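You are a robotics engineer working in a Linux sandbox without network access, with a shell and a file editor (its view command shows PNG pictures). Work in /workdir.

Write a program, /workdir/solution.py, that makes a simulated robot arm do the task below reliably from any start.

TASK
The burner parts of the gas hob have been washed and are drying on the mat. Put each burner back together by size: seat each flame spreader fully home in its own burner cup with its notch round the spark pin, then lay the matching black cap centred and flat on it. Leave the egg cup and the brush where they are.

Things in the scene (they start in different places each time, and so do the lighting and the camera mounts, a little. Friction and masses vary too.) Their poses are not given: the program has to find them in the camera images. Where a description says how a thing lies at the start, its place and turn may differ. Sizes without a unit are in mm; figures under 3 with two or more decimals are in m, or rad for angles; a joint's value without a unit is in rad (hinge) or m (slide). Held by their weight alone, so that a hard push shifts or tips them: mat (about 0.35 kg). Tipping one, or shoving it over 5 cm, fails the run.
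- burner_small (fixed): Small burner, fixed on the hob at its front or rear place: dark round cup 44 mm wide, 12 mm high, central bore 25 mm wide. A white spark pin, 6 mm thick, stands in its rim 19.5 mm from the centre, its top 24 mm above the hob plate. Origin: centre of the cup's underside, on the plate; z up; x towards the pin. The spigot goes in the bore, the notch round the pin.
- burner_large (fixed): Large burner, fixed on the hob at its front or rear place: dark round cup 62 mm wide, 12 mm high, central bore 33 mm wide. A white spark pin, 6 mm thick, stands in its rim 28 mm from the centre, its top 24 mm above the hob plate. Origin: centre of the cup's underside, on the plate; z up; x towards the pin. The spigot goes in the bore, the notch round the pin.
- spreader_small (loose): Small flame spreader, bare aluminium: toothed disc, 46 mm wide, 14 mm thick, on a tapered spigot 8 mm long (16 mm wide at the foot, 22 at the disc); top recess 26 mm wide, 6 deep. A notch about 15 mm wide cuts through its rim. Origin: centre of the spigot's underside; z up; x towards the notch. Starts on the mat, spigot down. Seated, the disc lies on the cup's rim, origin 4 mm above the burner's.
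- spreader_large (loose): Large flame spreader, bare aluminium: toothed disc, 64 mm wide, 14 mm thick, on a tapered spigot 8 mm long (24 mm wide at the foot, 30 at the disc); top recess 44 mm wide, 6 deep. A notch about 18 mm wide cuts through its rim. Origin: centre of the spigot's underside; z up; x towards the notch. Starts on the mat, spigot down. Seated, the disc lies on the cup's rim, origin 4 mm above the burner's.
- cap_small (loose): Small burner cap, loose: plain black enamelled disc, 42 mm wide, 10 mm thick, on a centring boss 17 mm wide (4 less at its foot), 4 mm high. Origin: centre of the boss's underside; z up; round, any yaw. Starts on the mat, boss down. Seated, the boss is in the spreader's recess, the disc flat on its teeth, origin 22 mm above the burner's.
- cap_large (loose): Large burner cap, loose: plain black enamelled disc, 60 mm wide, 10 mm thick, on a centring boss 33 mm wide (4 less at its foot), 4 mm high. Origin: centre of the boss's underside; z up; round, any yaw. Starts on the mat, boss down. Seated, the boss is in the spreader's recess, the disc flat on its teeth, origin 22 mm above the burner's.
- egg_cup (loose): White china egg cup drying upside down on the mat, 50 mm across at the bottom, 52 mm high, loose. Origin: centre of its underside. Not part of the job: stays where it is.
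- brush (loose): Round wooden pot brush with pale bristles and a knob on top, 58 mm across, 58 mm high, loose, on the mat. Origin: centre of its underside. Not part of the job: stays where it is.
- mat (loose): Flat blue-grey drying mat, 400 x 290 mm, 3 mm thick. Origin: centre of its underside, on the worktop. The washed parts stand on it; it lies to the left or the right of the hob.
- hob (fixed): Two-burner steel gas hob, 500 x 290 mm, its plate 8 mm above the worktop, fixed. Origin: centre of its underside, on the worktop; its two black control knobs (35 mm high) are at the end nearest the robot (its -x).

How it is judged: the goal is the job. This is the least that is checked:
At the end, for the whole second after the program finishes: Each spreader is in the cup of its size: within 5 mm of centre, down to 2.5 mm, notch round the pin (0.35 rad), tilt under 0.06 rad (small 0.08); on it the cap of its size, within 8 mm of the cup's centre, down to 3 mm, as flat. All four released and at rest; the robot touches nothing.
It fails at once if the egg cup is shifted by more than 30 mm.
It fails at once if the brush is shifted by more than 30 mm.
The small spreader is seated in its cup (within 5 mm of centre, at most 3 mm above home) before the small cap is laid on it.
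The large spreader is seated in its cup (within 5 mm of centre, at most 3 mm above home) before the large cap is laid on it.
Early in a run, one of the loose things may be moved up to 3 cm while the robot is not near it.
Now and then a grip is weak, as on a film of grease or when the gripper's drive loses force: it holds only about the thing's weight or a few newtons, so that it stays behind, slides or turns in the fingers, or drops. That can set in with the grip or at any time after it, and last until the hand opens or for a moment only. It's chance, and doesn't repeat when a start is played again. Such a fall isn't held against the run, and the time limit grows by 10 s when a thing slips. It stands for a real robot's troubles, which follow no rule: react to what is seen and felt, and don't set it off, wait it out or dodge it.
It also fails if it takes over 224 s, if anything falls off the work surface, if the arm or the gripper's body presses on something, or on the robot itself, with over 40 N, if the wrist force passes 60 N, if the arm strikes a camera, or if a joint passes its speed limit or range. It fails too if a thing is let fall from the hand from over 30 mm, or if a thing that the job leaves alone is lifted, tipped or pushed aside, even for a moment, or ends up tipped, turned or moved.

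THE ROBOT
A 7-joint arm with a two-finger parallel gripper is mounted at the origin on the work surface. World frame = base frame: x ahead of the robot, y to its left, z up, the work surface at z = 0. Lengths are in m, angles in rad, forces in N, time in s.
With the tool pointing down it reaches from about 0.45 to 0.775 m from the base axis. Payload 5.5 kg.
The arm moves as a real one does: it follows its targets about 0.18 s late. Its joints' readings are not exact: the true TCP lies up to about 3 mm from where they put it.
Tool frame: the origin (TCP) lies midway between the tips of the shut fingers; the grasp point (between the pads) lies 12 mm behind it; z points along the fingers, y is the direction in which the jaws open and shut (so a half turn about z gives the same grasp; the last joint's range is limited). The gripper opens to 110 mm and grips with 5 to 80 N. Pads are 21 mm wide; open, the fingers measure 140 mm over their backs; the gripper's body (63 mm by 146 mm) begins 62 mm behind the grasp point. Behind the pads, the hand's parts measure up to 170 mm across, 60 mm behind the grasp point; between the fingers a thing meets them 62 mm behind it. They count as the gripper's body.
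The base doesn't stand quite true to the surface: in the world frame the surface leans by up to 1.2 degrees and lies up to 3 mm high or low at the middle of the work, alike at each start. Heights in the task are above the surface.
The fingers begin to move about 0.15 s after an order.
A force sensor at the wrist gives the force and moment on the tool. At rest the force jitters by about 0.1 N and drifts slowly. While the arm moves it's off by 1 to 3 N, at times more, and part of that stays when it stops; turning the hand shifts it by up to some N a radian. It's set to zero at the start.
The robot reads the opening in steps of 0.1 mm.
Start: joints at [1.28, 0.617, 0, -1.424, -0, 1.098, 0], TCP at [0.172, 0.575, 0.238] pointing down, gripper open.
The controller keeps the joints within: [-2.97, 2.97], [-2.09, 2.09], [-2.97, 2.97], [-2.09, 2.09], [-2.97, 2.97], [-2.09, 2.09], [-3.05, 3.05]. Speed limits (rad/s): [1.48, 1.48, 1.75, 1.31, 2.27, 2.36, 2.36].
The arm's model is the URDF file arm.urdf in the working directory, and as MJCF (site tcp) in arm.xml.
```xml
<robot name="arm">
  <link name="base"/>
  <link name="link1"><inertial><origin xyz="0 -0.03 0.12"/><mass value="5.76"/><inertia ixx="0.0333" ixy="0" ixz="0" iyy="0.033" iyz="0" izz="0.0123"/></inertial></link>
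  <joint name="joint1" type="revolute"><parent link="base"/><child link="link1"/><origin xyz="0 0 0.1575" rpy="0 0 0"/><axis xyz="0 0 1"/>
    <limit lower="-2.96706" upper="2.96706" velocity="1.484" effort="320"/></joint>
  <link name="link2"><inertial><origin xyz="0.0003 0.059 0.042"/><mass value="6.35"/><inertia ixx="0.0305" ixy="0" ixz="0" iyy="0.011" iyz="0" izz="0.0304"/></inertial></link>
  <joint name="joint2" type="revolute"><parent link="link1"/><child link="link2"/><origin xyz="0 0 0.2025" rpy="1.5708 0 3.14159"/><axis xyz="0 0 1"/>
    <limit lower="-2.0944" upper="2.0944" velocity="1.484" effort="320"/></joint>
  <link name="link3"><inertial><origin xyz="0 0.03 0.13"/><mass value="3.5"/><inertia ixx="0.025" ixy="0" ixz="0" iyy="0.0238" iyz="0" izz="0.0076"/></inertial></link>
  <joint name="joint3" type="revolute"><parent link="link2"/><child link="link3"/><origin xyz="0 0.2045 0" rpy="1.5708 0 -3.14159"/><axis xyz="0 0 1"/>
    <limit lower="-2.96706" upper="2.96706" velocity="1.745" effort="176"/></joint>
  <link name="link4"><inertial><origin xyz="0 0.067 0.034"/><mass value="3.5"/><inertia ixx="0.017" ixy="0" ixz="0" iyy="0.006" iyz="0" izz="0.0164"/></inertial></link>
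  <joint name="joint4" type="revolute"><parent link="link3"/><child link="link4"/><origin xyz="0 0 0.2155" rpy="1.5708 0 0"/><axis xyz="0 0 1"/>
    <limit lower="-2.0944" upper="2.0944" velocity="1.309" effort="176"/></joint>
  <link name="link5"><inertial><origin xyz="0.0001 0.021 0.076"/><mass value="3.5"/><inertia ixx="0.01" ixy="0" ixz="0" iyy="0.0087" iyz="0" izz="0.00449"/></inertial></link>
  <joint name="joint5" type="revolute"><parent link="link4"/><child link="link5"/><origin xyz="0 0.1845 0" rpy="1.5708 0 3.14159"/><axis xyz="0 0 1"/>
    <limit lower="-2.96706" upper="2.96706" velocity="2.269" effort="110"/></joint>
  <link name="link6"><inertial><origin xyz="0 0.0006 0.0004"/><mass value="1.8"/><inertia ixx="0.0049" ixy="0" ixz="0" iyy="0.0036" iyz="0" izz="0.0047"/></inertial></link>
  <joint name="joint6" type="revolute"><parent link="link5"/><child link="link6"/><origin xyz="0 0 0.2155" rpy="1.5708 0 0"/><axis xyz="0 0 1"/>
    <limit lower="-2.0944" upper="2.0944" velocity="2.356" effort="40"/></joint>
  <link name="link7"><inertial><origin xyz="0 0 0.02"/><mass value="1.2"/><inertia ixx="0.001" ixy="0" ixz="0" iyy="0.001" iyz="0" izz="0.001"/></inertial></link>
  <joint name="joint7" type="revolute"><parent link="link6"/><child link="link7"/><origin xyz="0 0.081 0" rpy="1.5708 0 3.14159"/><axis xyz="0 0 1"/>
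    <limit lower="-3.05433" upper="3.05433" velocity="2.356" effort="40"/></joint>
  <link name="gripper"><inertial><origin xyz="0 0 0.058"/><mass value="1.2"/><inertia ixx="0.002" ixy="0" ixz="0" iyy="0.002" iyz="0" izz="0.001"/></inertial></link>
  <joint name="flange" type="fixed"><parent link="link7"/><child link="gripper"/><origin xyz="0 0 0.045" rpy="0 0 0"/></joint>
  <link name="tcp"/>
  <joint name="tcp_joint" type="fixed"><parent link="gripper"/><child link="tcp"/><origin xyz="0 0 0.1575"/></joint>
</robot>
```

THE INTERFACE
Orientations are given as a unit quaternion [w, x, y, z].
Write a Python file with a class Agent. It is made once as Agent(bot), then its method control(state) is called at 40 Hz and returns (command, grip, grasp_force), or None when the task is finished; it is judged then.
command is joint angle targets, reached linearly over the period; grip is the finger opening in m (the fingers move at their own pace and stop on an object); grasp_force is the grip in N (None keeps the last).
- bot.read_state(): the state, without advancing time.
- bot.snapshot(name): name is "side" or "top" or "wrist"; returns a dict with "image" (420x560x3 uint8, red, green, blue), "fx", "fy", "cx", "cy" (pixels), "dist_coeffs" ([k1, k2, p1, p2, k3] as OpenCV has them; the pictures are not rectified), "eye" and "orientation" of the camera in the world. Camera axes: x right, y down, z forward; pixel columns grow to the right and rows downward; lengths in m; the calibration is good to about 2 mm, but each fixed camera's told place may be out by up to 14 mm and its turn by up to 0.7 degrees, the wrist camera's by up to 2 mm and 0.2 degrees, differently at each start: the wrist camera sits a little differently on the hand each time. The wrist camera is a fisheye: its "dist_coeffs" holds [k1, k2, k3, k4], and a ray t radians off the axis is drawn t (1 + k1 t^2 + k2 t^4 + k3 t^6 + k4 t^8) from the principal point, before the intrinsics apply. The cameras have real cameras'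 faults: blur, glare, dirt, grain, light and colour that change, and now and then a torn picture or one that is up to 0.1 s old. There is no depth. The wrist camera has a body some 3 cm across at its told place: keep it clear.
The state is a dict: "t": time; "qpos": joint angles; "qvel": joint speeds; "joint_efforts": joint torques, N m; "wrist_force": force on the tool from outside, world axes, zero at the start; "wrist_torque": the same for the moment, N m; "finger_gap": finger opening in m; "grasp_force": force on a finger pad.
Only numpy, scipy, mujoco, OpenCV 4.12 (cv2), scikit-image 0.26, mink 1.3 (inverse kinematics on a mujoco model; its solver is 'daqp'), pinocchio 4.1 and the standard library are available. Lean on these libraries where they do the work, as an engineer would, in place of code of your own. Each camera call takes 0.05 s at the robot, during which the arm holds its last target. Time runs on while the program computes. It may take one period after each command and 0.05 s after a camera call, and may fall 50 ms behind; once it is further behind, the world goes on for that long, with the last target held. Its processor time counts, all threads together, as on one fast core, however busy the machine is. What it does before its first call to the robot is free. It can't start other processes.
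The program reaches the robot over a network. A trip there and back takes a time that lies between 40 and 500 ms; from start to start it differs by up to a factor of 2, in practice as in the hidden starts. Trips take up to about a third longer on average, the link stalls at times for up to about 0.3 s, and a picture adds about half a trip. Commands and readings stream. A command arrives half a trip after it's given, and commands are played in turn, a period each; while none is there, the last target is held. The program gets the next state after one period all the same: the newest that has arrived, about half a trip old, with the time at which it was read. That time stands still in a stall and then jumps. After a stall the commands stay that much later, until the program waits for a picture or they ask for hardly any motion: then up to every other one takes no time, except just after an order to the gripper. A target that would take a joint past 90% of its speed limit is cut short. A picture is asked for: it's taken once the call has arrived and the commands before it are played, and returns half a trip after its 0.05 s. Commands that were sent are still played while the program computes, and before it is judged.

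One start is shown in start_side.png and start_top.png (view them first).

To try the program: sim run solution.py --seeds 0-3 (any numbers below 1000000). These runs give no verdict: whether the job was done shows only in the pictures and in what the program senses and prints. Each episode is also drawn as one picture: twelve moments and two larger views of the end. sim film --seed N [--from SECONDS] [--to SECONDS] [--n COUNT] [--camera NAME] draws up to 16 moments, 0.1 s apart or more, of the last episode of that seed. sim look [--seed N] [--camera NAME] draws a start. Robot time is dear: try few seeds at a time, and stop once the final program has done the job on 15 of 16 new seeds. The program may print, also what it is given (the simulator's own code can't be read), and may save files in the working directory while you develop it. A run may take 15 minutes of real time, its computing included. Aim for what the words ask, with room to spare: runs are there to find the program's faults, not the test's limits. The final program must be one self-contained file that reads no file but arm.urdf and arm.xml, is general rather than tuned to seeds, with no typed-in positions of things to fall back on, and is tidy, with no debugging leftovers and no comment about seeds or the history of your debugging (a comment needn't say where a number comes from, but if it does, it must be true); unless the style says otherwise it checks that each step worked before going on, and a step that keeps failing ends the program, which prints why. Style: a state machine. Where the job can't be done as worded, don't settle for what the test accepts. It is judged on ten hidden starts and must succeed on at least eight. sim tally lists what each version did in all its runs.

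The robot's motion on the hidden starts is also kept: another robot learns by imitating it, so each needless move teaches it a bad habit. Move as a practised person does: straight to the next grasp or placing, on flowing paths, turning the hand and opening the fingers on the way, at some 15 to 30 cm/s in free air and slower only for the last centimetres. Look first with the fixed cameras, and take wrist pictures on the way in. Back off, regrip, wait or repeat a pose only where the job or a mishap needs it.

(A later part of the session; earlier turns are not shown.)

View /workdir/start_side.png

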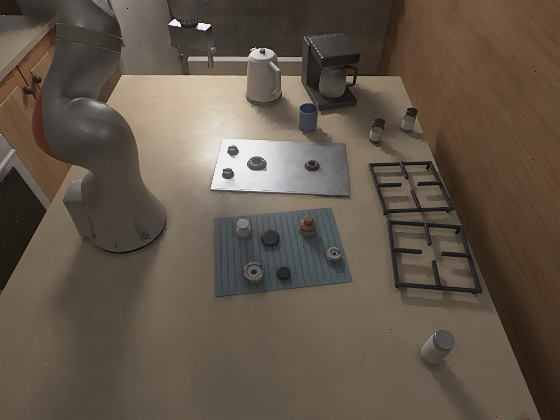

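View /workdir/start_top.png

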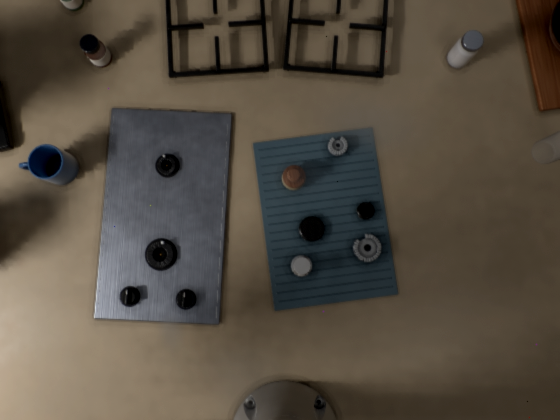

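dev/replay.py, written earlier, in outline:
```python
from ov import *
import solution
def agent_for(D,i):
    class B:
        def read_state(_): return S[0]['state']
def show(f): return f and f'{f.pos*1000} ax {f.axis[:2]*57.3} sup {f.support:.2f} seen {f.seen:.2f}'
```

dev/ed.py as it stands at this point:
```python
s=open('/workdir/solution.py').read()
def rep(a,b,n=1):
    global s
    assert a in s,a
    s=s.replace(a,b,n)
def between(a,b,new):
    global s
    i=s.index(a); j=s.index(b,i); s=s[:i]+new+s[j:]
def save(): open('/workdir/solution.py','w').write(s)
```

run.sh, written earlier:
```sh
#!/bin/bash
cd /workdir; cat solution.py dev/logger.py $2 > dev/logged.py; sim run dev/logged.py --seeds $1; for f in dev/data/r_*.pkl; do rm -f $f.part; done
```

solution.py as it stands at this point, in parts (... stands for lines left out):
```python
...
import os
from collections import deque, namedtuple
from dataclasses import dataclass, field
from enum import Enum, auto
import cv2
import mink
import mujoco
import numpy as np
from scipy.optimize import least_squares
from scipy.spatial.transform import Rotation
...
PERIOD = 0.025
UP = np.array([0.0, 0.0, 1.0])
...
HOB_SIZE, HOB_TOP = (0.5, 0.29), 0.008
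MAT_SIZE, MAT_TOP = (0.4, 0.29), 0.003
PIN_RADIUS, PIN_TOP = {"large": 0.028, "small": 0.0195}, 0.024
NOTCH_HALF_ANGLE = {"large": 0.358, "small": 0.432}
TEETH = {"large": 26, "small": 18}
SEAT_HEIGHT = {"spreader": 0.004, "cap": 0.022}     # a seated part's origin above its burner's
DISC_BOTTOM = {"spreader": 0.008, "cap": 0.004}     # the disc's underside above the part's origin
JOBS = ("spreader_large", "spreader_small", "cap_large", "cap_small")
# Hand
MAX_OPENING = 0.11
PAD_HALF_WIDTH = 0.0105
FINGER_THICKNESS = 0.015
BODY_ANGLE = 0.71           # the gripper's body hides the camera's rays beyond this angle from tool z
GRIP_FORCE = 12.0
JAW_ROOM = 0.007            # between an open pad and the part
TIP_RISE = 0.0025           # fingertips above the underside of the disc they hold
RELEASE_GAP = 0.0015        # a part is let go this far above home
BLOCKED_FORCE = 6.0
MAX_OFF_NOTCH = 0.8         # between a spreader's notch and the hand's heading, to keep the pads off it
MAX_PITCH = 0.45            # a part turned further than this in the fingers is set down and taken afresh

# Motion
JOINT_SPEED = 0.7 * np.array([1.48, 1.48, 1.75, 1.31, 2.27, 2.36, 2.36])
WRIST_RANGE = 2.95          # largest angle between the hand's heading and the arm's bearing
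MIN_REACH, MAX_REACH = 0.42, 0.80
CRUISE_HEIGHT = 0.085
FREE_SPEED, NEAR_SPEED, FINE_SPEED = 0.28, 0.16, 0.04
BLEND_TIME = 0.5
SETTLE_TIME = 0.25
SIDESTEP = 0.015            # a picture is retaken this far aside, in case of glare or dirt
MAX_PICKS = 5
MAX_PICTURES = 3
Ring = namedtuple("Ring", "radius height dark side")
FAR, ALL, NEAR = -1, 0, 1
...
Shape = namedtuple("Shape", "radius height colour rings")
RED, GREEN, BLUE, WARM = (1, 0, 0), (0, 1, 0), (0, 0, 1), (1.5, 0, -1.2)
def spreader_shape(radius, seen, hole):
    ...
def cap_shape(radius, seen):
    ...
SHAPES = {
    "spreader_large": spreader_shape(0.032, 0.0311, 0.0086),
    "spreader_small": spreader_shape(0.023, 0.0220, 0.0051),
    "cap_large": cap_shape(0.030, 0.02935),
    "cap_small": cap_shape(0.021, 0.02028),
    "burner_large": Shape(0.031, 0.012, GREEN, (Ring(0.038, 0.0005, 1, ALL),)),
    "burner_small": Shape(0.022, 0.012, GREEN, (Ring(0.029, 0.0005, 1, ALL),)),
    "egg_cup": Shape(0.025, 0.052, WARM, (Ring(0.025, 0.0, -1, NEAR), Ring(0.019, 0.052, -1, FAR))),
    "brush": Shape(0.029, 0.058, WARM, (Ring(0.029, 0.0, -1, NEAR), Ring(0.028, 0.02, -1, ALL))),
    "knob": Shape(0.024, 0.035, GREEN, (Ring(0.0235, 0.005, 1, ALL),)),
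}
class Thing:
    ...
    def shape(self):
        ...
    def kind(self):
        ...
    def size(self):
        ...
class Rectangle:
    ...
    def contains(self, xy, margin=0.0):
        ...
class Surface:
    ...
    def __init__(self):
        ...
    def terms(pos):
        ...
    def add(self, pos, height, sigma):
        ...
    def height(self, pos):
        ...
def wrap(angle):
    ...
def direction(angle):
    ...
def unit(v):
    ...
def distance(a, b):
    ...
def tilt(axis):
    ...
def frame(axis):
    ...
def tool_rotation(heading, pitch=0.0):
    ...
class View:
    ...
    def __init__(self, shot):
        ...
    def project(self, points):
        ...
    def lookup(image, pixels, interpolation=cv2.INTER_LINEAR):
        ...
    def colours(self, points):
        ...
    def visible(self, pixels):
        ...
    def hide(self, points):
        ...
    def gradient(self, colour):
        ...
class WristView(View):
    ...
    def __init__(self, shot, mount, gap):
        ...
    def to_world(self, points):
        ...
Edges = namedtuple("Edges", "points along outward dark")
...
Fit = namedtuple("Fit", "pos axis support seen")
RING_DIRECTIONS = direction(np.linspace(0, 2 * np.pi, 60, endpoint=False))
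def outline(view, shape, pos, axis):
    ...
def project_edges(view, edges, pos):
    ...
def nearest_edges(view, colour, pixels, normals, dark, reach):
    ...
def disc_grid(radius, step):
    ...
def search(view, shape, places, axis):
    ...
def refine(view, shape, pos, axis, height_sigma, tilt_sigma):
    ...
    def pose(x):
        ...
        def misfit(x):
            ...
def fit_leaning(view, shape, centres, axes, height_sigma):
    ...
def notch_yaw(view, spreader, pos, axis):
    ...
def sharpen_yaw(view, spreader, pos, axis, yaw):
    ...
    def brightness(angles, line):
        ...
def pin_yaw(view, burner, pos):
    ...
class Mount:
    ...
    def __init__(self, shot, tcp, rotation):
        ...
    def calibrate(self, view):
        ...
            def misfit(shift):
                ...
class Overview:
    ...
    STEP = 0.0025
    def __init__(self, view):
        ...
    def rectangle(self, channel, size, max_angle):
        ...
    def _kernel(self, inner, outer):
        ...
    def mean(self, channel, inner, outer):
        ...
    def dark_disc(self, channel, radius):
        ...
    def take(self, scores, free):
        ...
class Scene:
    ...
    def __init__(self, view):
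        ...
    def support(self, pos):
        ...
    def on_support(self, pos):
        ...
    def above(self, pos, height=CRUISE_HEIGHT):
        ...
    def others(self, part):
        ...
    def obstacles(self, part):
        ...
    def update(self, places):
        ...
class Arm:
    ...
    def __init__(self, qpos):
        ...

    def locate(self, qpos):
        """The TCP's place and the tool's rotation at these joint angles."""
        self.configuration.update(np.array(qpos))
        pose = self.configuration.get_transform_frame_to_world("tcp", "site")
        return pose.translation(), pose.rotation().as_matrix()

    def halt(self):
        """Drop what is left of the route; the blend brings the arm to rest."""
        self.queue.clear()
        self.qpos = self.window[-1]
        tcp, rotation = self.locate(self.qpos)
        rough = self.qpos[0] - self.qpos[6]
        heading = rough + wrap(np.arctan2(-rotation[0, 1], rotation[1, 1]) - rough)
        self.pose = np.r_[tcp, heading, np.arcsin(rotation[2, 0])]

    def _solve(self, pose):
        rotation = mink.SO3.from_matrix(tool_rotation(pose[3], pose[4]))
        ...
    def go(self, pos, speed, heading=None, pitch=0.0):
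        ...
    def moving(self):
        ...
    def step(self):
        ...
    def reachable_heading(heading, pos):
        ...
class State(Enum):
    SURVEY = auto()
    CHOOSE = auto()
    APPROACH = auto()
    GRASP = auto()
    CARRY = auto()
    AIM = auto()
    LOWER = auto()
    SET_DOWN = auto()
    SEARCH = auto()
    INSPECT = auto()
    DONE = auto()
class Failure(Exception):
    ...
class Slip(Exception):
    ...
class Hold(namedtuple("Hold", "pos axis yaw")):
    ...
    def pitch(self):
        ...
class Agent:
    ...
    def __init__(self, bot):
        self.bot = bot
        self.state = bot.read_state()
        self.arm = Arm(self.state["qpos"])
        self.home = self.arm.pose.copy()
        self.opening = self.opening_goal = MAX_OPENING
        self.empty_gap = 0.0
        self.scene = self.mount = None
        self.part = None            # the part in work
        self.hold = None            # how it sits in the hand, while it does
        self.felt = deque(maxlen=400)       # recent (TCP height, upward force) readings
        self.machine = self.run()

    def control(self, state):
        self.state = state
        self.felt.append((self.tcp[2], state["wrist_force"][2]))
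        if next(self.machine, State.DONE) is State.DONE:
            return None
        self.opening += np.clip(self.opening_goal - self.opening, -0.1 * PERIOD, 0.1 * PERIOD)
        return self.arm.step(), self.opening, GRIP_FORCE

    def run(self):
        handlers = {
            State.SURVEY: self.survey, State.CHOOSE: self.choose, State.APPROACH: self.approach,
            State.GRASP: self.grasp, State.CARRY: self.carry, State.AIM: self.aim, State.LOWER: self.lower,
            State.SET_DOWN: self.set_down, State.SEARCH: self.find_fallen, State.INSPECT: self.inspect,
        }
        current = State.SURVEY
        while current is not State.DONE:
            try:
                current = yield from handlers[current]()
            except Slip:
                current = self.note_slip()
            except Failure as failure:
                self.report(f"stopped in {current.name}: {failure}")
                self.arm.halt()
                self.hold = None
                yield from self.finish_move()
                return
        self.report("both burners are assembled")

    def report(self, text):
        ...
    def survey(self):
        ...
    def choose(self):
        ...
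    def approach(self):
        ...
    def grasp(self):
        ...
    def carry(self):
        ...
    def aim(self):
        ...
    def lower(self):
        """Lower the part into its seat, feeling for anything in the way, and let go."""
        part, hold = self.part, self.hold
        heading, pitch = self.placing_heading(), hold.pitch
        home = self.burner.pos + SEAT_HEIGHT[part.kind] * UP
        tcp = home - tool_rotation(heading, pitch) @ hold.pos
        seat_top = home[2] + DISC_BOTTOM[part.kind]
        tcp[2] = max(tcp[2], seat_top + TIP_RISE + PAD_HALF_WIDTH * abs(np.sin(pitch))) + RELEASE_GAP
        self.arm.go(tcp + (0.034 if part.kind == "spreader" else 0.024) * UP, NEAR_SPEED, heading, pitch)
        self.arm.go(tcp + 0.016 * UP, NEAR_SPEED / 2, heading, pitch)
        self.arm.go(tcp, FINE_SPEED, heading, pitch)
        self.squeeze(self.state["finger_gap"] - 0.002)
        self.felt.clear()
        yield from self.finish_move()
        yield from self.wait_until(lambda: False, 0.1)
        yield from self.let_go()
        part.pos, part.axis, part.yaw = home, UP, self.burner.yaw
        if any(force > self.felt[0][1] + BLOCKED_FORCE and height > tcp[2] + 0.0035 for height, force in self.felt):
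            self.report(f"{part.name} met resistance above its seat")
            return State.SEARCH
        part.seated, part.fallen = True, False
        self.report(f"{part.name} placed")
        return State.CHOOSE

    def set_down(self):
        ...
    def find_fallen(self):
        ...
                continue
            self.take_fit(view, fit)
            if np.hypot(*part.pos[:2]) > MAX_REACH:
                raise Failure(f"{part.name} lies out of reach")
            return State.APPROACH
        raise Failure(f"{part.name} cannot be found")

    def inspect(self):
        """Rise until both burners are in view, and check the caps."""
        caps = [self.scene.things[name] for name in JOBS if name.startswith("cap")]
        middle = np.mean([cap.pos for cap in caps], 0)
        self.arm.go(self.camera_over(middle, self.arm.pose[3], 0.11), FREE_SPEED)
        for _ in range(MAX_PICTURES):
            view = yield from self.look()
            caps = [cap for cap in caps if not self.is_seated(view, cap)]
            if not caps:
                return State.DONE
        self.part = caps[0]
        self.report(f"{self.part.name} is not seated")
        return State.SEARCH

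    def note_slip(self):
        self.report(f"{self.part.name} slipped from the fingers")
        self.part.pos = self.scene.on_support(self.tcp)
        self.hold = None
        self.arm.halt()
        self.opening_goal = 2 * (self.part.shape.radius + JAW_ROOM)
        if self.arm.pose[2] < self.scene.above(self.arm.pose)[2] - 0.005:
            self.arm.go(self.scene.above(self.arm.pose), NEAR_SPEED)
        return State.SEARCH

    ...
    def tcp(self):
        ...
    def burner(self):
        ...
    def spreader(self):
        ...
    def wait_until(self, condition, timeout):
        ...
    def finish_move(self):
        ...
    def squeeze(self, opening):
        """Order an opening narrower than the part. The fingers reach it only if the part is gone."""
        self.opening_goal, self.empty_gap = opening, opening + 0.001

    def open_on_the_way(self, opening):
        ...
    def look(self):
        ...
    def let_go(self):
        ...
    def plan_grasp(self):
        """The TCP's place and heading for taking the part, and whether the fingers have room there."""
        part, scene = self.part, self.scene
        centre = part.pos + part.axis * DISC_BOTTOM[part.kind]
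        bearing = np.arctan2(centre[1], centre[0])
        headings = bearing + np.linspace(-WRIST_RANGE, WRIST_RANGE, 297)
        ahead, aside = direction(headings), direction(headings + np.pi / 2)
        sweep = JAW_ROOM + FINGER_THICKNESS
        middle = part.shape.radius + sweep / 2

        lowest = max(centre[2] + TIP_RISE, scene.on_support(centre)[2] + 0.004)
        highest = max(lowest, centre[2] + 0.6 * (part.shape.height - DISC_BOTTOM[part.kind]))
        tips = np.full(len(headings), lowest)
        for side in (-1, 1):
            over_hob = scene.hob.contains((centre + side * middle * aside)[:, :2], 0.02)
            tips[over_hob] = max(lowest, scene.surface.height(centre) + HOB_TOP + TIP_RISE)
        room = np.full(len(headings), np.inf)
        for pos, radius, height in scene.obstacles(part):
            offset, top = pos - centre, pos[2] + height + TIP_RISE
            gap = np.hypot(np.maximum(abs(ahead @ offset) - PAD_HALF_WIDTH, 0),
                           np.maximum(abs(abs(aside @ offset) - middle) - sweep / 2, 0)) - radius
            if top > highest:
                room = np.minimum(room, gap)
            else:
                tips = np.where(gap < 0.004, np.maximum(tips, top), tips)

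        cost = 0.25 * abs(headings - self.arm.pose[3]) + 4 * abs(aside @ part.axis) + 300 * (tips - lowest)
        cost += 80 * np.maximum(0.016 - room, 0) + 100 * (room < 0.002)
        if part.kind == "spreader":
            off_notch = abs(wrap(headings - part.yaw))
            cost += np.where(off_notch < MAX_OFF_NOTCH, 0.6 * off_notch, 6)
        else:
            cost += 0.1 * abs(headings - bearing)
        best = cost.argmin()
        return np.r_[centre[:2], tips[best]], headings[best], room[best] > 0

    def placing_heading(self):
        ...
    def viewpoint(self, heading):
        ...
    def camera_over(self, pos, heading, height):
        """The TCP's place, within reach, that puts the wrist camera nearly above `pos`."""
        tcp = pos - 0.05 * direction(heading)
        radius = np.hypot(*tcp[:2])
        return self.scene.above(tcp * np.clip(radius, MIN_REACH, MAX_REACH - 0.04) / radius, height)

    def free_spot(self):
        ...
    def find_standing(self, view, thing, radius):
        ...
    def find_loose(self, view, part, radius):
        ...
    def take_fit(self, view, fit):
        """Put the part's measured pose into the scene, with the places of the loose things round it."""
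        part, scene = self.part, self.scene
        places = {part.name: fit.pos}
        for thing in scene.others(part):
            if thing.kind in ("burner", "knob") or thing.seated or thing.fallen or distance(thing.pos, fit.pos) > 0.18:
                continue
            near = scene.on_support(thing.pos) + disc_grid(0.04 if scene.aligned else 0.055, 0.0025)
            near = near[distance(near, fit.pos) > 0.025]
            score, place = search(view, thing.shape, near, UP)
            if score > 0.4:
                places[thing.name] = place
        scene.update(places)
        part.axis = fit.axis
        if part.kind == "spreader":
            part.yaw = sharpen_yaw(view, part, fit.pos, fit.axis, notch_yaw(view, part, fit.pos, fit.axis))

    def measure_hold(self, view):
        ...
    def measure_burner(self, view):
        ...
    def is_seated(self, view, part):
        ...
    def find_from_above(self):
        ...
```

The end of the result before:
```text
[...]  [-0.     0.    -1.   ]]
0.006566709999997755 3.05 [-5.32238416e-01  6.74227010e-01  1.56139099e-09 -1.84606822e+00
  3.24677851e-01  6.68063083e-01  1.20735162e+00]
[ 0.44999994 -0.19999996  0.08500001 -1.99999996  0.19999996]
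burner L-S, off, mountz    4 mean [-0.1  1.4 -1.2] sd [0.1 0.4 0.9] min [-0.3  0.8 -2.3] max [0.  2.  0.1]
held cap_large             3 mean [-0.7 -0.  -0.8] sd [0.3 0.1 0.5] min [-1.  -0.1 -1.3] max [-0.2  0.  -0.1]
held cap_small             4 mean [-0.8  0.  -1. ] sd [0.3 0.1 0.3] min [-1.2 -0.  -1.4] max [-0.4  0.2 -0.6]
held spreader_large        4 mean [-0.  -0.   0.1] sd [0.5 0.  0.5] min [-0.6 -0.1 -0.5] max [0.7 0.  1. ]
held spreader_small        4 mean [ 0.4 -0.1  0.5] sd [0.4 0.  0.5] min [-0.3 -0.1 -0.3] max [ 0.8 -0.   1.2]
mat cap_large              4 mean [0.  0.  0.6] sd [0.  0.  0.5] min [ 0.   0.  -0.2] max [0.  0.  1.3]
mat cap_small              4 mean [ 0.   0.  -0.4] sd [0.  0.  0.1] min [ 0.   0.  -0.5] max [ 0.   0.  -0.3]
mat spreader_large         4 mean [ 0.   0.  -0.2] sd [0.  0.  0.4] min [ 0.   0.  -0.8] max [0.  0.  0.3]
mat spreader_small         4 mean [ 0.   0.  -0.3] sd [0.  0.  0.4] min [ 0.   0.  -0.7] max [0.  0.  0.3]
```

```bash
cd /workdir; sed -i 's/if score > 0.4:/if score > 0.35:/' solution.py; mkdir -p dev/a; mv dev/data/r_* dev/a/; dev/run.sh 6-9 | cut -c1-150
cat > dev/grip.py <<'E'
from replay import *
import itertools
for f in sorted(glob.glob(f'dev/data/r_*{sys.argv[1] if len(sys.argv)>1 else ""}*')):
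    D=load(f); print(f)
    if 'log' not in D: continue
    for cur,g in itertools.groupby(D['log'],key=lambda x:x[2]):
        g=list(g)
        if cur in('carry','lower'):
            F=np.array([x[0]['grasp_force'] for x in g]); W=np.array([x[0]['wrist_force'] for x in g])
            print(f"  {cur} {g[0][0]['t']:.1f}",F[::8].round(0).astype(int),'dF',abs(W-W[0]).max(0))
E
python dev/grip.py
```

```text
seed 6: ran (63.33 s, 1.48 s of it while the program computed)
  peaks (forces smoothed over 0.04 s; joint_speed as a share of its limit): {'wrist_N': 3.73, 'joint_speed': 0.69}
  printed:
    /workdir/dev/data/r_1799219679423164870.pkl
          fit spreader_large [452.2 251.9   5.4] tilt 0.2 sup 0.85 seen 1.00
          hold0 [ 0.  -0.  10.5] yaw -0.1 head -110 gap 63.9
       7.8 s  spreader_large slipped from the fingers
       -> find_fallen 7.8
          lean spreader_large [454.4 251.    5.2] tilt 0.1 sup 0.90 seen 1.00 [(0.9, 0), (0.91, 2), (0.85, 4), (0.87, 5)]
          lean spreader_large [454.5 251.    5.5] tilt 0.3 sup 0.86 seen 1.00 [(0.86, 0), (0.83, 3), (0.8, 5), (0.82, 5)]
          hold0 [ 0.  -0.  10.5] yaw 0.1 head -110 gap 63.9
          lean spreader_large [ 569.6 -241.7   74.7] tilt 0.4 sup 0.69 seen 0.89 [(0.69, 0), (0.72, 2), (0.72, 2), (0.53, 46)]
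          fit burner_large [ 613.5 -278.     4.7] tilt 0.1 sup 0.98 seen 0.90
          hold [-0.7 -0.1  9.7] axis [ -0.    0.4 -57.3] yaw 0.1 pin 20.0 gap 63.9 err [-1.7 -0.3  0.7]
      20.3 s  spreader_large placed
          fit spreader_small [447.5 137.4   6.6] tilt 0.2 sup 0.82 seen 1.00
          hold0 [ 0.  -0.  10.5] yaw -0.2 head -30 gap 45.8
          lean spreader_small [ 378.8 -284.3   73. ] tilt 1.0 sup 0.70 seen 0.93 [(0.7, 1), (0.72, 4), (0.73, 4), (0.54, 28)]
          fit burner_small [ 404.  -286.3    8.8] tilt 0.1 sup 0.95 seen 0.87
          hold [-0.1  0.  10.8] axis [ -0.9   0.2 -57.3] yaw -0.8 pin 30.0 gap 45.8 err [-1.7 -0.4  0.7]
      31.2 s  spreader_small placed
          fit cap_large [546.  218.9   5. ] tilt 0.0 sup 0.90 seen 1.00
          hold0 [-0.   0.   6.5] yaw -31.0 head 31 gap 59.1
          lean cap_large [ 564.  -226.1   76. ] tilt 0.3 sup 0.90 seen 0.77 [(0.9, 0), (0.93, 2), (0.93, 2), (0.93, 2)]
          fit spreader_large [ 612.6 -275.1   12.3] tilt 3.0 sup 0.80 seen 0.99
          hold [-0.9  0.3  5.8] axis [ -0.3  -0.1 -57.3] yaw -31.0 pin 20.0 gap 58.5 err [-1.7 -0.3  0.7]
      42.3 s  cap_large placed
          fit cap_small [508.8 338.3   5.2] tilt 0.0 sup 0.79 seen 1.00
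          hold0 [-0.  -0.   6.5] yaw -31.3 head 31 gap 40.8
          lean cap_small [ 380.5 -278.7   80.8] tilt 0.2 sup 0.87 seen 0.73 [(0.87, 0), (0.88, 2), (0.88, 2), (0.85, 4)]
          fit spreader_small [ 403.3 -285.7   14.5] tilt 1.6 sup 0.77 seen 0.95
          hold [-1.3  0.3  4.9] axis [ -0.2  -0.1 -57.3] yaw -31.3 pin 30.0 gap 40.8 err [-1.7 -0.4  0.7]
      54.3 s  cap_small placed
          fit cap_large [ 612.6 -278.2   27.9] tilt 0.3 sup 0.81 seen 1.00
          fit cap_small [ 402.6 -286.    31.8] tilt 1.4 sup 0.62 seen 0.42
          fit cap_small [ 402.7 -286.4   30.1] tilt 1.8 sup 0.56 seen 0.40
          fit cap_small [ 402.8 -286.4   30.6] tilt 1.7 sup 0.62 seen 0.42
      58.1 s  cap_small is not seated
       -> find_fallen 58.1
          fit cap_small [ 403.5 -286.6   33.6] tilt 1.3 sup 0.80 seen 1.00
      59.9 s  cap_small lies in its seat
          fit cap_large [ 612.4 -278.2   28.1] tilt 2.0 sup 0.81 seen 1.00
          fit cap_small [ 403.9 -286.1   32.5] tilt 1.8 sup 0.70 seen 1.00
      61.7 s  both burners are assembled
seed 7: ran (66.88 s, 1.44 s of it while the program computed)
  peaks (forces smoothed over 0.04 s; joint_speed as a share of its limit): {'wrist_N': 3.93, 'joint_speed': 0.69}
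  printed:
    /workdir/dev/data/r_1799219679502053295.pkl
          fit spreader_small [368.6 251.6   7.8] tilt 0.1 sup 0.84 seen 1.00
          hold0 [ 0.   0.  10.5] yaw -0.5 head 147 gap 45.9
          lean spreader_small [ 385.  -216.7   74.9] tilt 0.3 sup 0.69 seen 0.93 [(0.69, 0), (0.69, 2), (0.69, 2), (0.66, 8)]
          fit burner_small [ 399.9 -235.9    9.5] tilt 0.1 sup 0.98 seen 0.85
          hold [ 0.3  0.1 10.9] axis [ -0.2  -0.3 -57.3] yaw -0.5 pin -16.0 gap 45.9 err [-1.7 -1.5 -0.1]
      13.4 s  spreader_small placed
          fit spreader_large [618.8 185.2   2.6] tilt 0.2 sup 0.81 seen 1.00
          hold0 [ 0.  -0.  10.5] yaw 0.4 head -96 gap 64.0
          lean spreader_large [ 559.3 -212.4   72.7] tilt 0.6 sup 0.69 seen 0.90 [(0.69, 1), (0.7, 2), (0.7, 2), (0.55, 46)]
          fit burner_large [ 609.5 -243.6    5.2] tilt 0.1 sup 0.98 seen 0.92
          hold [-0.7 -0.1 10.3] axis [ -0.2   0.5 -57.3] yaw -0.7 pin 26.0 gap 63.9 err [-1.8 -1.5 -0.2]
      25.4 s  spreader_large placed
          fit cap_large [433.  128.2   6.4] tilt 0.0 sup 0.92 seen 1.00
          hold0 [-0.   0.   6.5] yaw -17.6 head 18 gap 59.1
      31.8 s  cap_large slipped from the fingers
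       -> find_fallen 31.8
          lean cap_large [434.  125.8   7.4] tilt 0.0 sup 0.87 seen 1.00 [(0.87, 0), (0.87, 8), (0.88, 0), (0.86, 11)]
          lean cap_large [434.  125.8   6.9] tilt 0.0 sup 0.90 seen 1.00 [(0.9, 0), (0.91, 1), (0.87, 7), (0.86, 6)]
          hold0 [-0.   0.   6.5] yaw -17.3 head 17 gap 58.5
          lean cap_large [ 564.8 -207.    76.4] tilt 0.3 sup 0.90 seen 0.77 [(0.9, 0), (0.94, 2), (0.94, 2), (0.94, 3)]
          fit spreader_large [ 609.1 -241.9   11.5] tilt 2.6 sup 0.78 seen 1.00
          hold [-0.9  0.2  5.9] axis [ -0.3  -0.  -57.3] yaw -17.3 pin 26.0 gap 58.3 err [-1.8 -1.5 -0.2]
      43.7 s  cap_large placed
          fit cap_small [506.6 177.9   5. ] tilt 0.0 sup 0.87 seen 1.00
          hold0 [ 0.  -0.   6.5] yaw -17.1 head 17 gap 40.9
      50.4 s  cap_small slipped from the fingers
       -> find_fallen 50.4
          lean cap_small [508.3 174.6   7.6] tilt 15.2 sup 0.88 seen 1.00 [(0.84, 0), (0.79, 16), (0.83, 16), (0.88, 15)]
          lean cap_small [507.3 175.1   5.2] tilt 5.9 sup 0.96 seen 1.00 [(0.88, 0), (0.81, 16), (0.96, 6), (0.82, 14)]
          hold0 [-0.4 -0.   6.5] yaw 68.8 head -69 gap 40.6
          lean cap_small [ 395.7 -214.9   80.1] tilt 3.2 sup 0.94 seen 0.78 [(0.8, 5), (0.94, 2), (0.94, 2), (0.94, 3)]
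          fit spreader_small [ 399.8 -236.    14.3] tilt 1.2 sup 0.84 seen 0.96
          hold [-0.7  0.1  6.3] axis [ -3.2   0.2 -57.2] yaw 68.8 pin -16.0 gap 40.6 err [-1.9 -1.5 -0.2]
      63.1 s  cap_small placed
          fit cap_large [ 607.9 -244.2   27.9] tilt 0.1 sup 0.85 seen 1.00
          fit cap_small [ 399.9 -234.8   31.9] tilt 1.0 sup 0.79 seen 1.00
      65.2 s  both burners are assembled
seed 8: ran (47.21 s, 1.06 s of it while the program computed)
  peaks (forces smoothed over 0.04 s; joint_speed as a share of its limit): {'wrist_N': 3.47, 'joint_speed': 0.69}
  printed:
    /workdir/dev/data/r_1799219679416337381.pkl
          fit spreader_large [ 459.4 -103.2    4.1] tilt 0.2 sup 0.76 seen 1.00
          hold0 [-0.   0.  10.5] yaw -0.7 head 80 gap 63.9
          lean spreader_large [568.2 230.1  74.9] tilt 0.5 sup 0.69 seen 0.89 [(0.69, 1), (0.69, 2), (0.7, 2), (0.52, 47)]
          fit burner_large [605.8 267.8   8.6] tilt 0.1 sup 0.99 seen 0.92
          hold [-0.   0.1 10.2] axis [  0.2  -0.4 -57.3] yaw -0.7 pin -12.0 gap 63.9 err [-2.  -1.7 -0.3]
      12.6 s  spreader_large placed
          fit spreader_small [ 499.  -208.5    3.6] tilt 0.0 sup 0.79 seen 1.00
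          hold0 [ 0.   0.  10.5] yaw 0.5 head 81 gap 45.9
          lean spreader_small [376.2 234.7  75.5] tilt 0.2 sup 0.68 seen 0.92 [(0.68, 0), (0.69, 1), (0.69, 1), (0.54, 27)]
          fit burner_small [395.8 261.   12.7] tilt 0.1 sup 0.98 seen 0.92
          hold [ 0.4 -0.  10.8] axis [ -0.   -0.2 -57.3] yaw -0.1 pin -15.0 gap 45.9 err [-2.  -1.7 -0.3]
      23.3 s  spreader_small placed
          fit cap_large [ 589.1 -175.2    2. ] tilt 0.0 sup 0.87 seen 1.00
          hold0 [-0.  -0.   6.5] yaw 15.4 head -15 gap 58.8
          lean cap_large [566.8 226.8  80.3] tilt 0.4 sup 0.97 seen 0.78 [(0.97, 0), (0.98, 1), (0.98, 1), (0.98, 2)]
          fit spreader_large [605.4 267.8  12.6] tilt 0.7 sup 0.82 seen 1.00
          hold [-1.1 -0.1  5.4] axis [ -0.3   0.  -57.3] yaw 15.4 pin -12.0 gap 58.6 err [-2.  -1.7 -0.3]
      33.6 s  cap_large placed
          fit cap_small [ 672.8 -173.    -0.6] tilt 0.0 sup 0.86 seen 1.00
          hold0 [-0.  -0.   6.5] yaw 15.6 head -16 gap 40.9
          lean cap_small [378.5 233.8  85.1] tilt 0.3 sup 0.92 seen 0.75 [(0.92, 0), (0.92, 2), (0.92, 2), (0.91, 4)]
          fit spreader_small [395.2 260.9  17.1] tilt 2.8 sup 0.79 seen 0.97
          hold [-1.4 -0.1  4.5] axis [ -0.3   0.  -57.3] yaw 15.6 pin -15.0 gap 40.8 err [-2.  -1.7 -0.3]
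      43.9 s  cap_small placed
          fit cap_large [603.7 267.4  30.7] tilt 1.0 sup 0.81 seen 1.00
          fit cap_small [395.2 261.8  35.5] tilt 0.4 sup 0.79 seen 0.72
      45.6 s  both burners are assembled
seed 9: ran (50.32 s, 1.01 s of it while the program computed)
  peaks (forces smoothed over 0.04 s; joint_speed as a share of its limit): {'wrist_N': 2.91, 'joint_speed': 0.7}
  printed:
    /workdir/dev/data/r_1799219679417235720.pkl
          fit spreader_small [ 331.7 -342.1    6. ] tilt 0.1 sup 0.82 seen 1.00
          hold0 [ 0.   0.  10.5] yaw 21.2 head 123 gap 46.0
          lean spreader_small [421.   67.5  74.4] tilt 0.3 sup 0.70 seen 0.93 [(0.7, 0), (0.71, 1), (0.7, 1), (0.57, 25)]
          fit burner_small [445.3  64.1  11. ] tilt 0.1 sup 0.97 seen 0.93
          hold [ 0.8  0.  11.4] axis [ -0.2  -0.1 -57.3] yaw 21.7 pin -8.0 gap 46.0 err [-1.6 -0.2 -0.2]
      15.2 s  spreader_small placed
          fit spreader_large [ 593.4 -309.2    1.4] tilt 0.1 sup 0.81 seen 1.00
          hold0 [ 0.   0.  10.5] yaw 0.1 head -7 gap 63.9
          lean spreader_large [631.7  12.2  74.4] tilt 0.2 sup 0.69 seen 0.89 [(0.69, 0), (0.7, 1), (0.69, 1), (0.55, 48)]
          fit burner_large [655.9  66.4   7.5] tilt 0.1 sup 0.96 seen 0.98
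          hold [-0.1  0.1 10.2] axis [ -0.2  -0.2 -57.3] yaw -0.5 pin 0.0 gap 63.9 err [-1.6 -0.1 -0.3]
      25.9 s  spreader_large placed
          fit cap_small [ 574.  -184.8    2.6] tilt 0.0 sup 0.90 seen 1.00
          hold0 [-0.  -0.   6.5] yaw -0.4 head 0 gap 40.6
          lean cap_small [431.7  38.6  82.7] tilt 0.2 sup 0.77 seen 0.73 [(0.77, 0), (0.77, 6), (0.77, 6), (0.68, 14)]
          fit spreader_small [445.6  64.6  15.5] tilt 2.1 sup 0.83 seen 0.97
          hold [-0.8  0.3  5.2] axis [ -0.2  -0.  -57.3] yaw -0.4 pin -8.0 gap 40.6 err [-1.6 -0.2 -0.3]
      35.6 s  cap_small placed
          fit cap_large [ 431.8 -340.7    4.5] tilt 0.0 sup 0.91 seen 1.00
          hold0 [-0.   0.   6.5] yaw -0.6 head 1 gap 58.9
          lean cap_large [616.1  40.7  79. ] tilt 0.3 sup 0.79 seen 0.77 [(0.79, 0), (0.8, 2), (0.81, 2), (0.68, 6)]
          fit spreader_large [654.9  66.8  10.6] tilt 1.5 sup 0.85 seen 0.98
          hold [-0.6  0.1  5.5] axis [ -0.2  -0.1 -57.3] yaw -0.6 pin 0.0 gap 58.6 err [-1.6 -0.1 -0.3]
      46.4 s  cap_large placed
          fit cap_large [654.2  66.3  29.2] tilt 1.4 sup 0.78 seen 1.00
          fit cap_small [444.   64.5  32.7] tilt 2.0 sup 0.90 seen 1.00
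      48.6 s  both burners are assembled
seed 6 drawn, picture: /workdir/pics/film_18_6.png
seed 7 drawn, picture: /workdir/pics/film_18_7.png
seed 8 drawn, picture: /workdir/pics/film_18_8.png
seed 9 drawn, picture: /workdir/pics/film_18_9.png
4 run
dev/data/r_1799219679416337381.pkl
  carry 7.3 [12 12 12 12 12 12 12 12 12 12 12] dF [2.3 3.  4. ]
  lower 9.7 [12 12 12 12 11  9  9  9  9  9  9  9] dF [1.4 1.6 1.3]
  carry 17.8 [12 12 12 12 12 12 12 12 12 12 12 12] dF [2.3 3.4 3.2]
  lower 20.4 [12 12 12 12 12 12 12 12 12 12  0] dF [1.5 1.5 1.1]
  carry 28.4 [12 12 12 12 12 12 12 12 12 12 12] dF [1.1 2.9 3.8]
  lower 30.9 [12 12 12 12 12 12 12 12 12 12 12] dF [1.3 3.3 1.6]
  carry 38.5 [12 12 12 12 12 12 12 12 12 12 12 12 12] dF [2.3 3.  3.6]
  lower 41.3 [12 12 12 12 12 12 12 12 12 12] dF [2.3 2.1 1.9]
dev/data/r_1799219679417235720.pkl
  carry 8.8 [12 12 12 12 12 12 12 12 12 12 12 12 12 12 12] dF [2.1 3.7 3. ]
  lower 12.0 [12 12 12 12 12 12 12 12 12 12 12  0] dF [1.4 0.5 1.5]
  carry 20.4 [12 12 12 12 12 12 12 12 12 12] dF [0.8 2.3 4.3]
  lower 22.6 [12 12 12 12 12 12 12 12 12 12 12 12] dF [1.1 1.4 0.9]
  carry 30.6 [12 12 12 12 12 12 12 12 12] dF [1.5 2.4 3.6]
  lower 32.6 [12 12 12 12 12 12 12 12 12 12 12] dF [1.3 2.9 1.1]
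  carry 40.8 [12 12 12 12 12 12 12 12 12 12 12 12] dF [1.8 2.4 3.6]
  lower 43.4 [12 12 12 12 12 12 12 12 12 12 12] dF [1.6 1.4 1.6]
dev/data/r_1799219679423164870.pkl
  carry 6.8 [12  5  4  4  4] dF [0.8 0.5 3.9]
  carry 14.2 [12 12 12 12 12 12 12 12 12 12 12 12 12 12] dF [3.5 2.5 4.7]
  lower 17.1 [12 12 12 12 12 12 12 12 12 12 12 12] dF [1.9 3.8 1.4]
  carry 25.6 [12 12 12 12 12 12 12 12 12 12 12 12] dF [2.  2.1 3.6]
  lower 28.2 [12 12 12 12 12 12 12 12 12 12 12] dF [1.  0.7 1.2]
  carry 36.6 [ 6 12 12 12 12 12 12 12 12 12 12 12] dF [1.4 1.8 4.2]
  lower 39.3 [12 12 12 12 12 12 12 12 12 12 12  0] dF [1.1 1.7 2. ]
  carry 48.2 [12 12 12 12 12 12 12 12 12 12 12 12 12 12 12 12] dF [1.9 2.7 3.9]
  lower 51.4 [12 12 12 12 12 12 12 12 12 12 12] dF [1.4 1.5 1.1]
dev/data/r_1799219679502053295.pkl
  carry 7.3 [12 12 12 12 12 12 12 12 12 12 12 12 12] dF [3.1 2.7 4.4]
  lower 10.1 [12 12 12 12 12 12 12 12 12 12 12 12] dF [1.1 1.6 2. ]
  carry 19.2 [ 3 12 12 12 12 12 12 12 12 12 12 12 12] dF [2.1 3.2 2.6]
  lower 22.0 [12 12 12 12 12 12 12 12 12 12 12 12  0] dF [2.2 0.8 1.6]
  carry 30.8 [10 12 12 12 12] dF [0.5 1.1 2.4]
  carry 38.1 [12 12 12 12 12 12 12 12 12 12 12] dF [2.  4.8 4.1]
  lower 40.3 [12 12 12 12 12 12 12 12 12 12 12 12] dF [1.5 2.2 0.8]
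  carry 49.3 [12  3  2  2  2  0] dF [0.4 0.4 2.9]
  carry 57.6 [12 12 12 12 12 12 12 12 12 12 12 12] dF [1.4 2.8 3.6]
  lower 60.1 [12 12 12 12 12 12 12 12 12 12 12] dF [0.6 0.8 1.1]
```

```bash
cd /workdir; cat > dev/fault1.py <<'E'
VERBOSE=False
_done={}
def FAULT(a,c):
    if a.cur=='lower' and a.part.picks==1:
        h=a.arm.locate(c[0])[0][2]-a.arm.pose[2]
        k=a.part.name
        if k not in _done and h<H0: _done[k]=a.n; print('   inject',k,round(h*1000))
        if k in _done and 4<=a.n-_done[k]<10: return c[0],c[1]+.005,c[2]
    return c
H0=.026
E
sed -i 's/self.squeeze(self.state\["finger_gap"\] - 0.002)/self.squeeze(self.state["finger_gap"] - 0.001)/; s/opening, opening + 0.001$/opening, opening + 0.0004/' solution.py
mv dev/data/r_* dev/a/; dev/run.sh 8-9 dev/fault1.py | grep -v "lean\|hold" | cut -c1-150; python dev/grip.py
```

```text
seed 8: stopped at 12.15 s: the force at the wrist passed 60 N (12.15 s, 0.53 s of it while the program computed)
  peaks (forces smoothed over 0.04 s; joint_speed as a share of its limit): {'wrist_N': 60.52, 'joint_speed': 0.69}
  printed:
    /workdir/dev/data/r_1799219771115704545.pkl
       inject spreader_large 26
      11.8 s  spreader_large placed
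seed 9: stopped at 24.74 s: the force at the wrist passed 60 N (24.74 s, 0.73 s of it while the program computed)
  peaks (forces smoothed over 0.04 s; joint_speed as a share of its limit): {'wrist_N': 60.16, 'joint_speed': 0.7}
  printed:
    /workdir/dev/data/r_1799219771133362764.pkl
       inject spreader_small 24
      14.4 s  spreader_small placed
       inject spreader_large 26
      24.4 s  spreader_large placed
seed 8 drawn, picture: /workdir/pics/film_20_8.png
seed 9 drawn, picture: /workdir/pics/film_20_9.png
2 run
```

```bash
cd /workdir; cat > dev/e3.py <<'E'
from ed import *
between("TIP_RISE = ","BLOCKED_FORCE",'''TIP_CLEARANCE = 0.0025      # fingertips above whatever is under them
# Fingertips above a part's origin when they take it, and above its seated origin when they let go.
# The second is about the top of the seated rim: a part that slips during the last, unseen moments
# of the lowering falls into its seat, and the tips must not then press on it.
GRIP_HEIGHT = {"spreader": 0.016, "cap": 0.007}
RELEASE_HEIGHT = {"spreader": 0.021, "cap": 0.0105}
''')
between("        tcp = home - tool_rotation","        self.arm.go(tcp + (0.034",'''        tcp = home - tool_rotation(heading, pitch) @ hold.pos
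        tips = home[2] + RELEASE_HEIGHT[part.kind] + PAD_HALF_WIDTH * abs(np.sin(pitch))
        tcp[2] = max(tips, tcp[2] + 0.0015)
''')
rep('''tcp + (0.034 if part.kind == "spreader" else 0.024) * UP''','''tcp + (0.03 if part.kind == "spreader" else 0.022) * UP''')
rep("self.arm.go(tcp + 0.016 * UP, NEAR_SPEED / 2","self.arm.go(tcp + 0.012 * UP, NEAR_SPEED / 2")
rep("BLOCKED_FORCE and height > tcp[2] + 0.0035 for height, force in self.felt):","BLOCKED_FORCE for force in self.felt):")
rep("force > self.felt[0][1] +","force > self.felt[0] +")
rep('''self.felt.append((self.tcp[2], state["wrist_force"][2]))''','''self.felt.append(state["wrist_force"][2])''')
rep("# recent (TCP height, upward force) readings","# recent readings of the upward force on the hand")
rep('''        centre = part.pos + part.axis * DISC_BOTTOM[part.kind]
        bearing''','''        centre = part.pos + part.axis * GRIP_HEIGHT[part.kind]
        bearing''')
between("        lowest = max(centre[2] + TIP_RISE","        tips = np.full",'''        lowest = max(centre[2] - 0.012 * np.sin(tilt(part.axis)), scene.on_support(centre)[2] + 0.004)
        highest = max(lowest, centre[2] + TIP_CLEARANCE)
''')
rep("HOB_TOP + TIP_RISE","HOB_TOP + TIP_CLEARANCE"); rep("height + TIP_RISE","height + TIP_CLEARANCE")
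between("    def halt(self):","        tcp, rotation = self.locate(self.qpos)",'''    def halt(self):
        """Drop what is left of the route and stay at the last target given."""
        self.qpos = self.weights @ np.array(self.window)
        self.window.extend([self.qpos] * len(self.window))
        self.queue.clear()
''')
rep('''        self.hold = None
        self.arm.halt()
        self.opening_goal = 2 * (self.part.shape.radius + JAW_ROOM)
''','''        self.hold = None
        self.arm.halt()
        self.opening = self.opening_goal = 2 * (self.part.shape.radius + JAW_ROOM)
''')
rep("self.squeeze(self.state[\"finger_gap\"] - 0.001)","self.squeeze(self.state[\"finger_gap\"] - 0.002)")
rep("opening, opening + 0.0004","opening, opening + 0.0006")
between("    def inspect(self):","    def note_slip",'''    def inspect(self):
        """Rise until both burners are in view ahead of the fingers, and check the caps."""
        caps = [self.scene.things[name] for name in JOBS if name.startswith("cap")]
        heading = self.arm.pose[3]
        middle = np.mean([cap.pos for cap in caps], 0)
        for attempt in range(MAX_PICTURES):
            self.arm.go(self.camera_over(middle, heading, 0.14 - attempt * SIDESTEP), FREE_SPEED)
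            yield from self.open_on_the_way(MAX_OPENING)
            view = yield from self.look()
            caps = [cap for cap in caps if not self.is_seated(view, cap)]
            if not caps:
                return State.DONE
            middle = np.mean([cap.pos for cap in caps], 0)
        self.part = caps[0]
        self.report(f"{self.part.name} is not seated")
        return State.SEARCH

''')
rep("tcp = pos - 0.05 * direction(heading)","tcp = pos - 0.06 * direction(heading)")
save()
E
python dev/e3.py; cat > dev/fault1.py <<'E'
VERBOSE=False
_done={}
def FAULT(a,c):
    if a.cur=='lower' and a.part.picks==1:
        h=a.arm.locate(c[0])[0][2]-a.arm.pose[2]
        k=a.part.name
        if k not in _done and h<H0: _done[k]=a.n; print('   inject',k,round(h*1000))
        if k in _done and 0<=a.n-_done[k]<5: return c[0],c[1]+.004,c[2]
    return c
H0=.019
E
rm dev/data/r_*; dev/run.sh 8-9 dev/fault1.py | grep -v "hold" | cut -c1-150; python dev/grip.py
```

```text
seed 8: ran (51.82 s, 1.09 s of it while the program computed)
  peaks (forces smoothed over 0.04 s; joint_speed as a share of its limit): {'wrist_N': 7.93, 'joint_speed': 0.69}
  printed:
    /workdir/dev/data/r_1799219830232317201.pkl
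          lean spreader_large [568.4 230.3  69.5] tilt 0.5 sup 0.70 seen 0.94 [(0.7, 0), (0.71, 2), (0.71, 2), (0.55, 41)]
       inject spreader_large 19
      11.8 s  spreader_large slipped from the fingers
       -> find_fallen 11.8
      13.8 s  spreader_large lies in its seat
          lean spreader_small [376.6 233.   69.3] tilt 0.2 sup 0.69 seen 0.93 [(0.69, 0), (0.69, 1), (0.69, 1), (0.49, 26)]
       inject spreader_small 19
      23.6 s  spreader_small slipped from the fingers
       -> find_fallen 23.6
      25.6 s  spreader_small lies in its seat
          lean cap_large [567.  226.6  80. ] tilt 0.3 sup 0.95 seen 0.78 [(0.95, 0), (0.95, 1), (0.95, 1), (0.94, 2)]
       inject cap_large 18
      35.1 s  cap_large slipped from the fingers
       -> find_fallen 35.1
      36.9 s  cap_large lies in its seat
          lean cap_small [378.5 234.   84.1] tilt 0.2 sup 0.88 seen 0.77 [(0.88, 0), (0.88, 3), (0.88, 3), (0.82, 53)]
       inject cap_small 18
      46.5 s  cap_small slipped from the fingers
       -> find_fallen 46.5
      48.6 s  cap_small lies in its seat
      50.2 s  both burners are assembled
seed 9: ran (55.08 s, 1.06 s of it while the program computed)
  peaks (forces smoothed over 0.04 s; joint_speed as a share of its limit): {'wrist_N': 2.9, 'joint_speed': 0.7}
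  printed:
    /workdir/dev/data/r_1799219830210100413.pkl
          lean spreader_small [421.2  67.   69.2] tilt 0.1 sup 0.73 seen 0.93 [(0.73, 0), (0.74, 0), (0.73, 0), (0.59, 23)]
       inject spreader_small 19
      14.3 s  spreader_small slipped from the fingers
       -> find_fallen 14.3
      16.5 s  spreader_small lies in its seat
          lean spreader_large [631.5  11.6  68.7] tilt 0.2 sup 0.68 seen 0.94 [(0.68, 0), (0.67, 1), (0.67, 0), (0.55, 41)]
       inject spreader_large 19
      26.5 s  spreader_large slipped from the fingers
       -> find_fallen 26.5
      28.7 s  spreader_large lies in its seat
          lean cap_small [431.2  38.7  81.7] tilt 0.1 sup 0.80 seen 0.73 [(0.8, 0), (0.74, 5), (0.74, 5), (0.65, 14)]
       inject cap_small 18
      37.4 s  cap_small slipped from the fingers
       -> find_fallen 37.4
      39.6 s  cap_small lies in its seat
          lean cap_large [615.7  39.9  78.1] tilt 0.2 sup 0.84 seen 0.77 [(0.84, 0), (0.83, 2), (0.84, 2), (0.61, 12)]
       inject cap_large 18
      49.5 s  cap_large slipped from the fingers
       -> find_fallen 49.5
      51.6 s  cap_large lies in its seat
      53.5 s  both burners are assembled
seed 8 drawn, picture: /workdir/pics/film_22_8.png
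seed 9 drawn, picture: /workdir/pics/film_22_9.png
2 run
dev/data/r_1799219830210100413.pkl
  carry 8.7 [12 12 12 12 12 12 12 12 12 12 12 12 12 12 12] dF [1.5 3.7 3.4]
  lower 11.8 [12 12 12 12 12 12 12  0] dF [1.2 1.4 0.8]
  carry 21.8 [12 12 12 12 12 12 12 12 12 12] dF [1.3 3.  4. ]
  lower 23.9 [12 12 12 12 12 12 12 12  0] dF [1.4 1.3 1.6]
  carry 33.1 [12 12 12 12 12 12 12 12 12] dF [1.3 2.8 3.2]
  lower 35.0 [12 12 12 12 12 12 12  0] dF [1.2 1.5 1.7]
  carry 44.6 [ 5 12 12 12 12 12 12 12 12 12 12 12] dF [1.7 2.7 4. ]
  lower 47.1 [12 12 12 12 12 12 12  0] dF [1.3 1.5 1.2]
dev/data/r_1799219830232317201.pkl
  carry 7.2 [ 2 12 12 12 12 12 12 12 12 12 12] dF [2.6 3.8 2.9]
  lower 9.5 [12 12 12 12 12 12 12 12  0] dF [1.4 2.8 1.1]
  carry 18.9 [12 12 12 12 12 12 12 12 12 12 12 12] dF [2.1 5.7 3.5]
  lower 21.5 [12 12 12 12 12 12  0] dF [1.5 2.1 0.9]
  carry 30.6 [12 12 12 12 12 12 12 12 12 12 12] dF [1.7 3.4 4. ]
  lower 33.0 [12 12 12 12 12 12  0  0] dF [0.7 1.9 1.7]
  carry 41.7 [ 9  5  2 12 12 12 12 12 12 12 12 12 12] dF [2.1 2.9 3. ]
  lower 44.5 [12 12 12 12 12 12  0] dF [1.  1.8 2.4]
rm: cannot remove 'dev/data/r_*': No such file or directory
```

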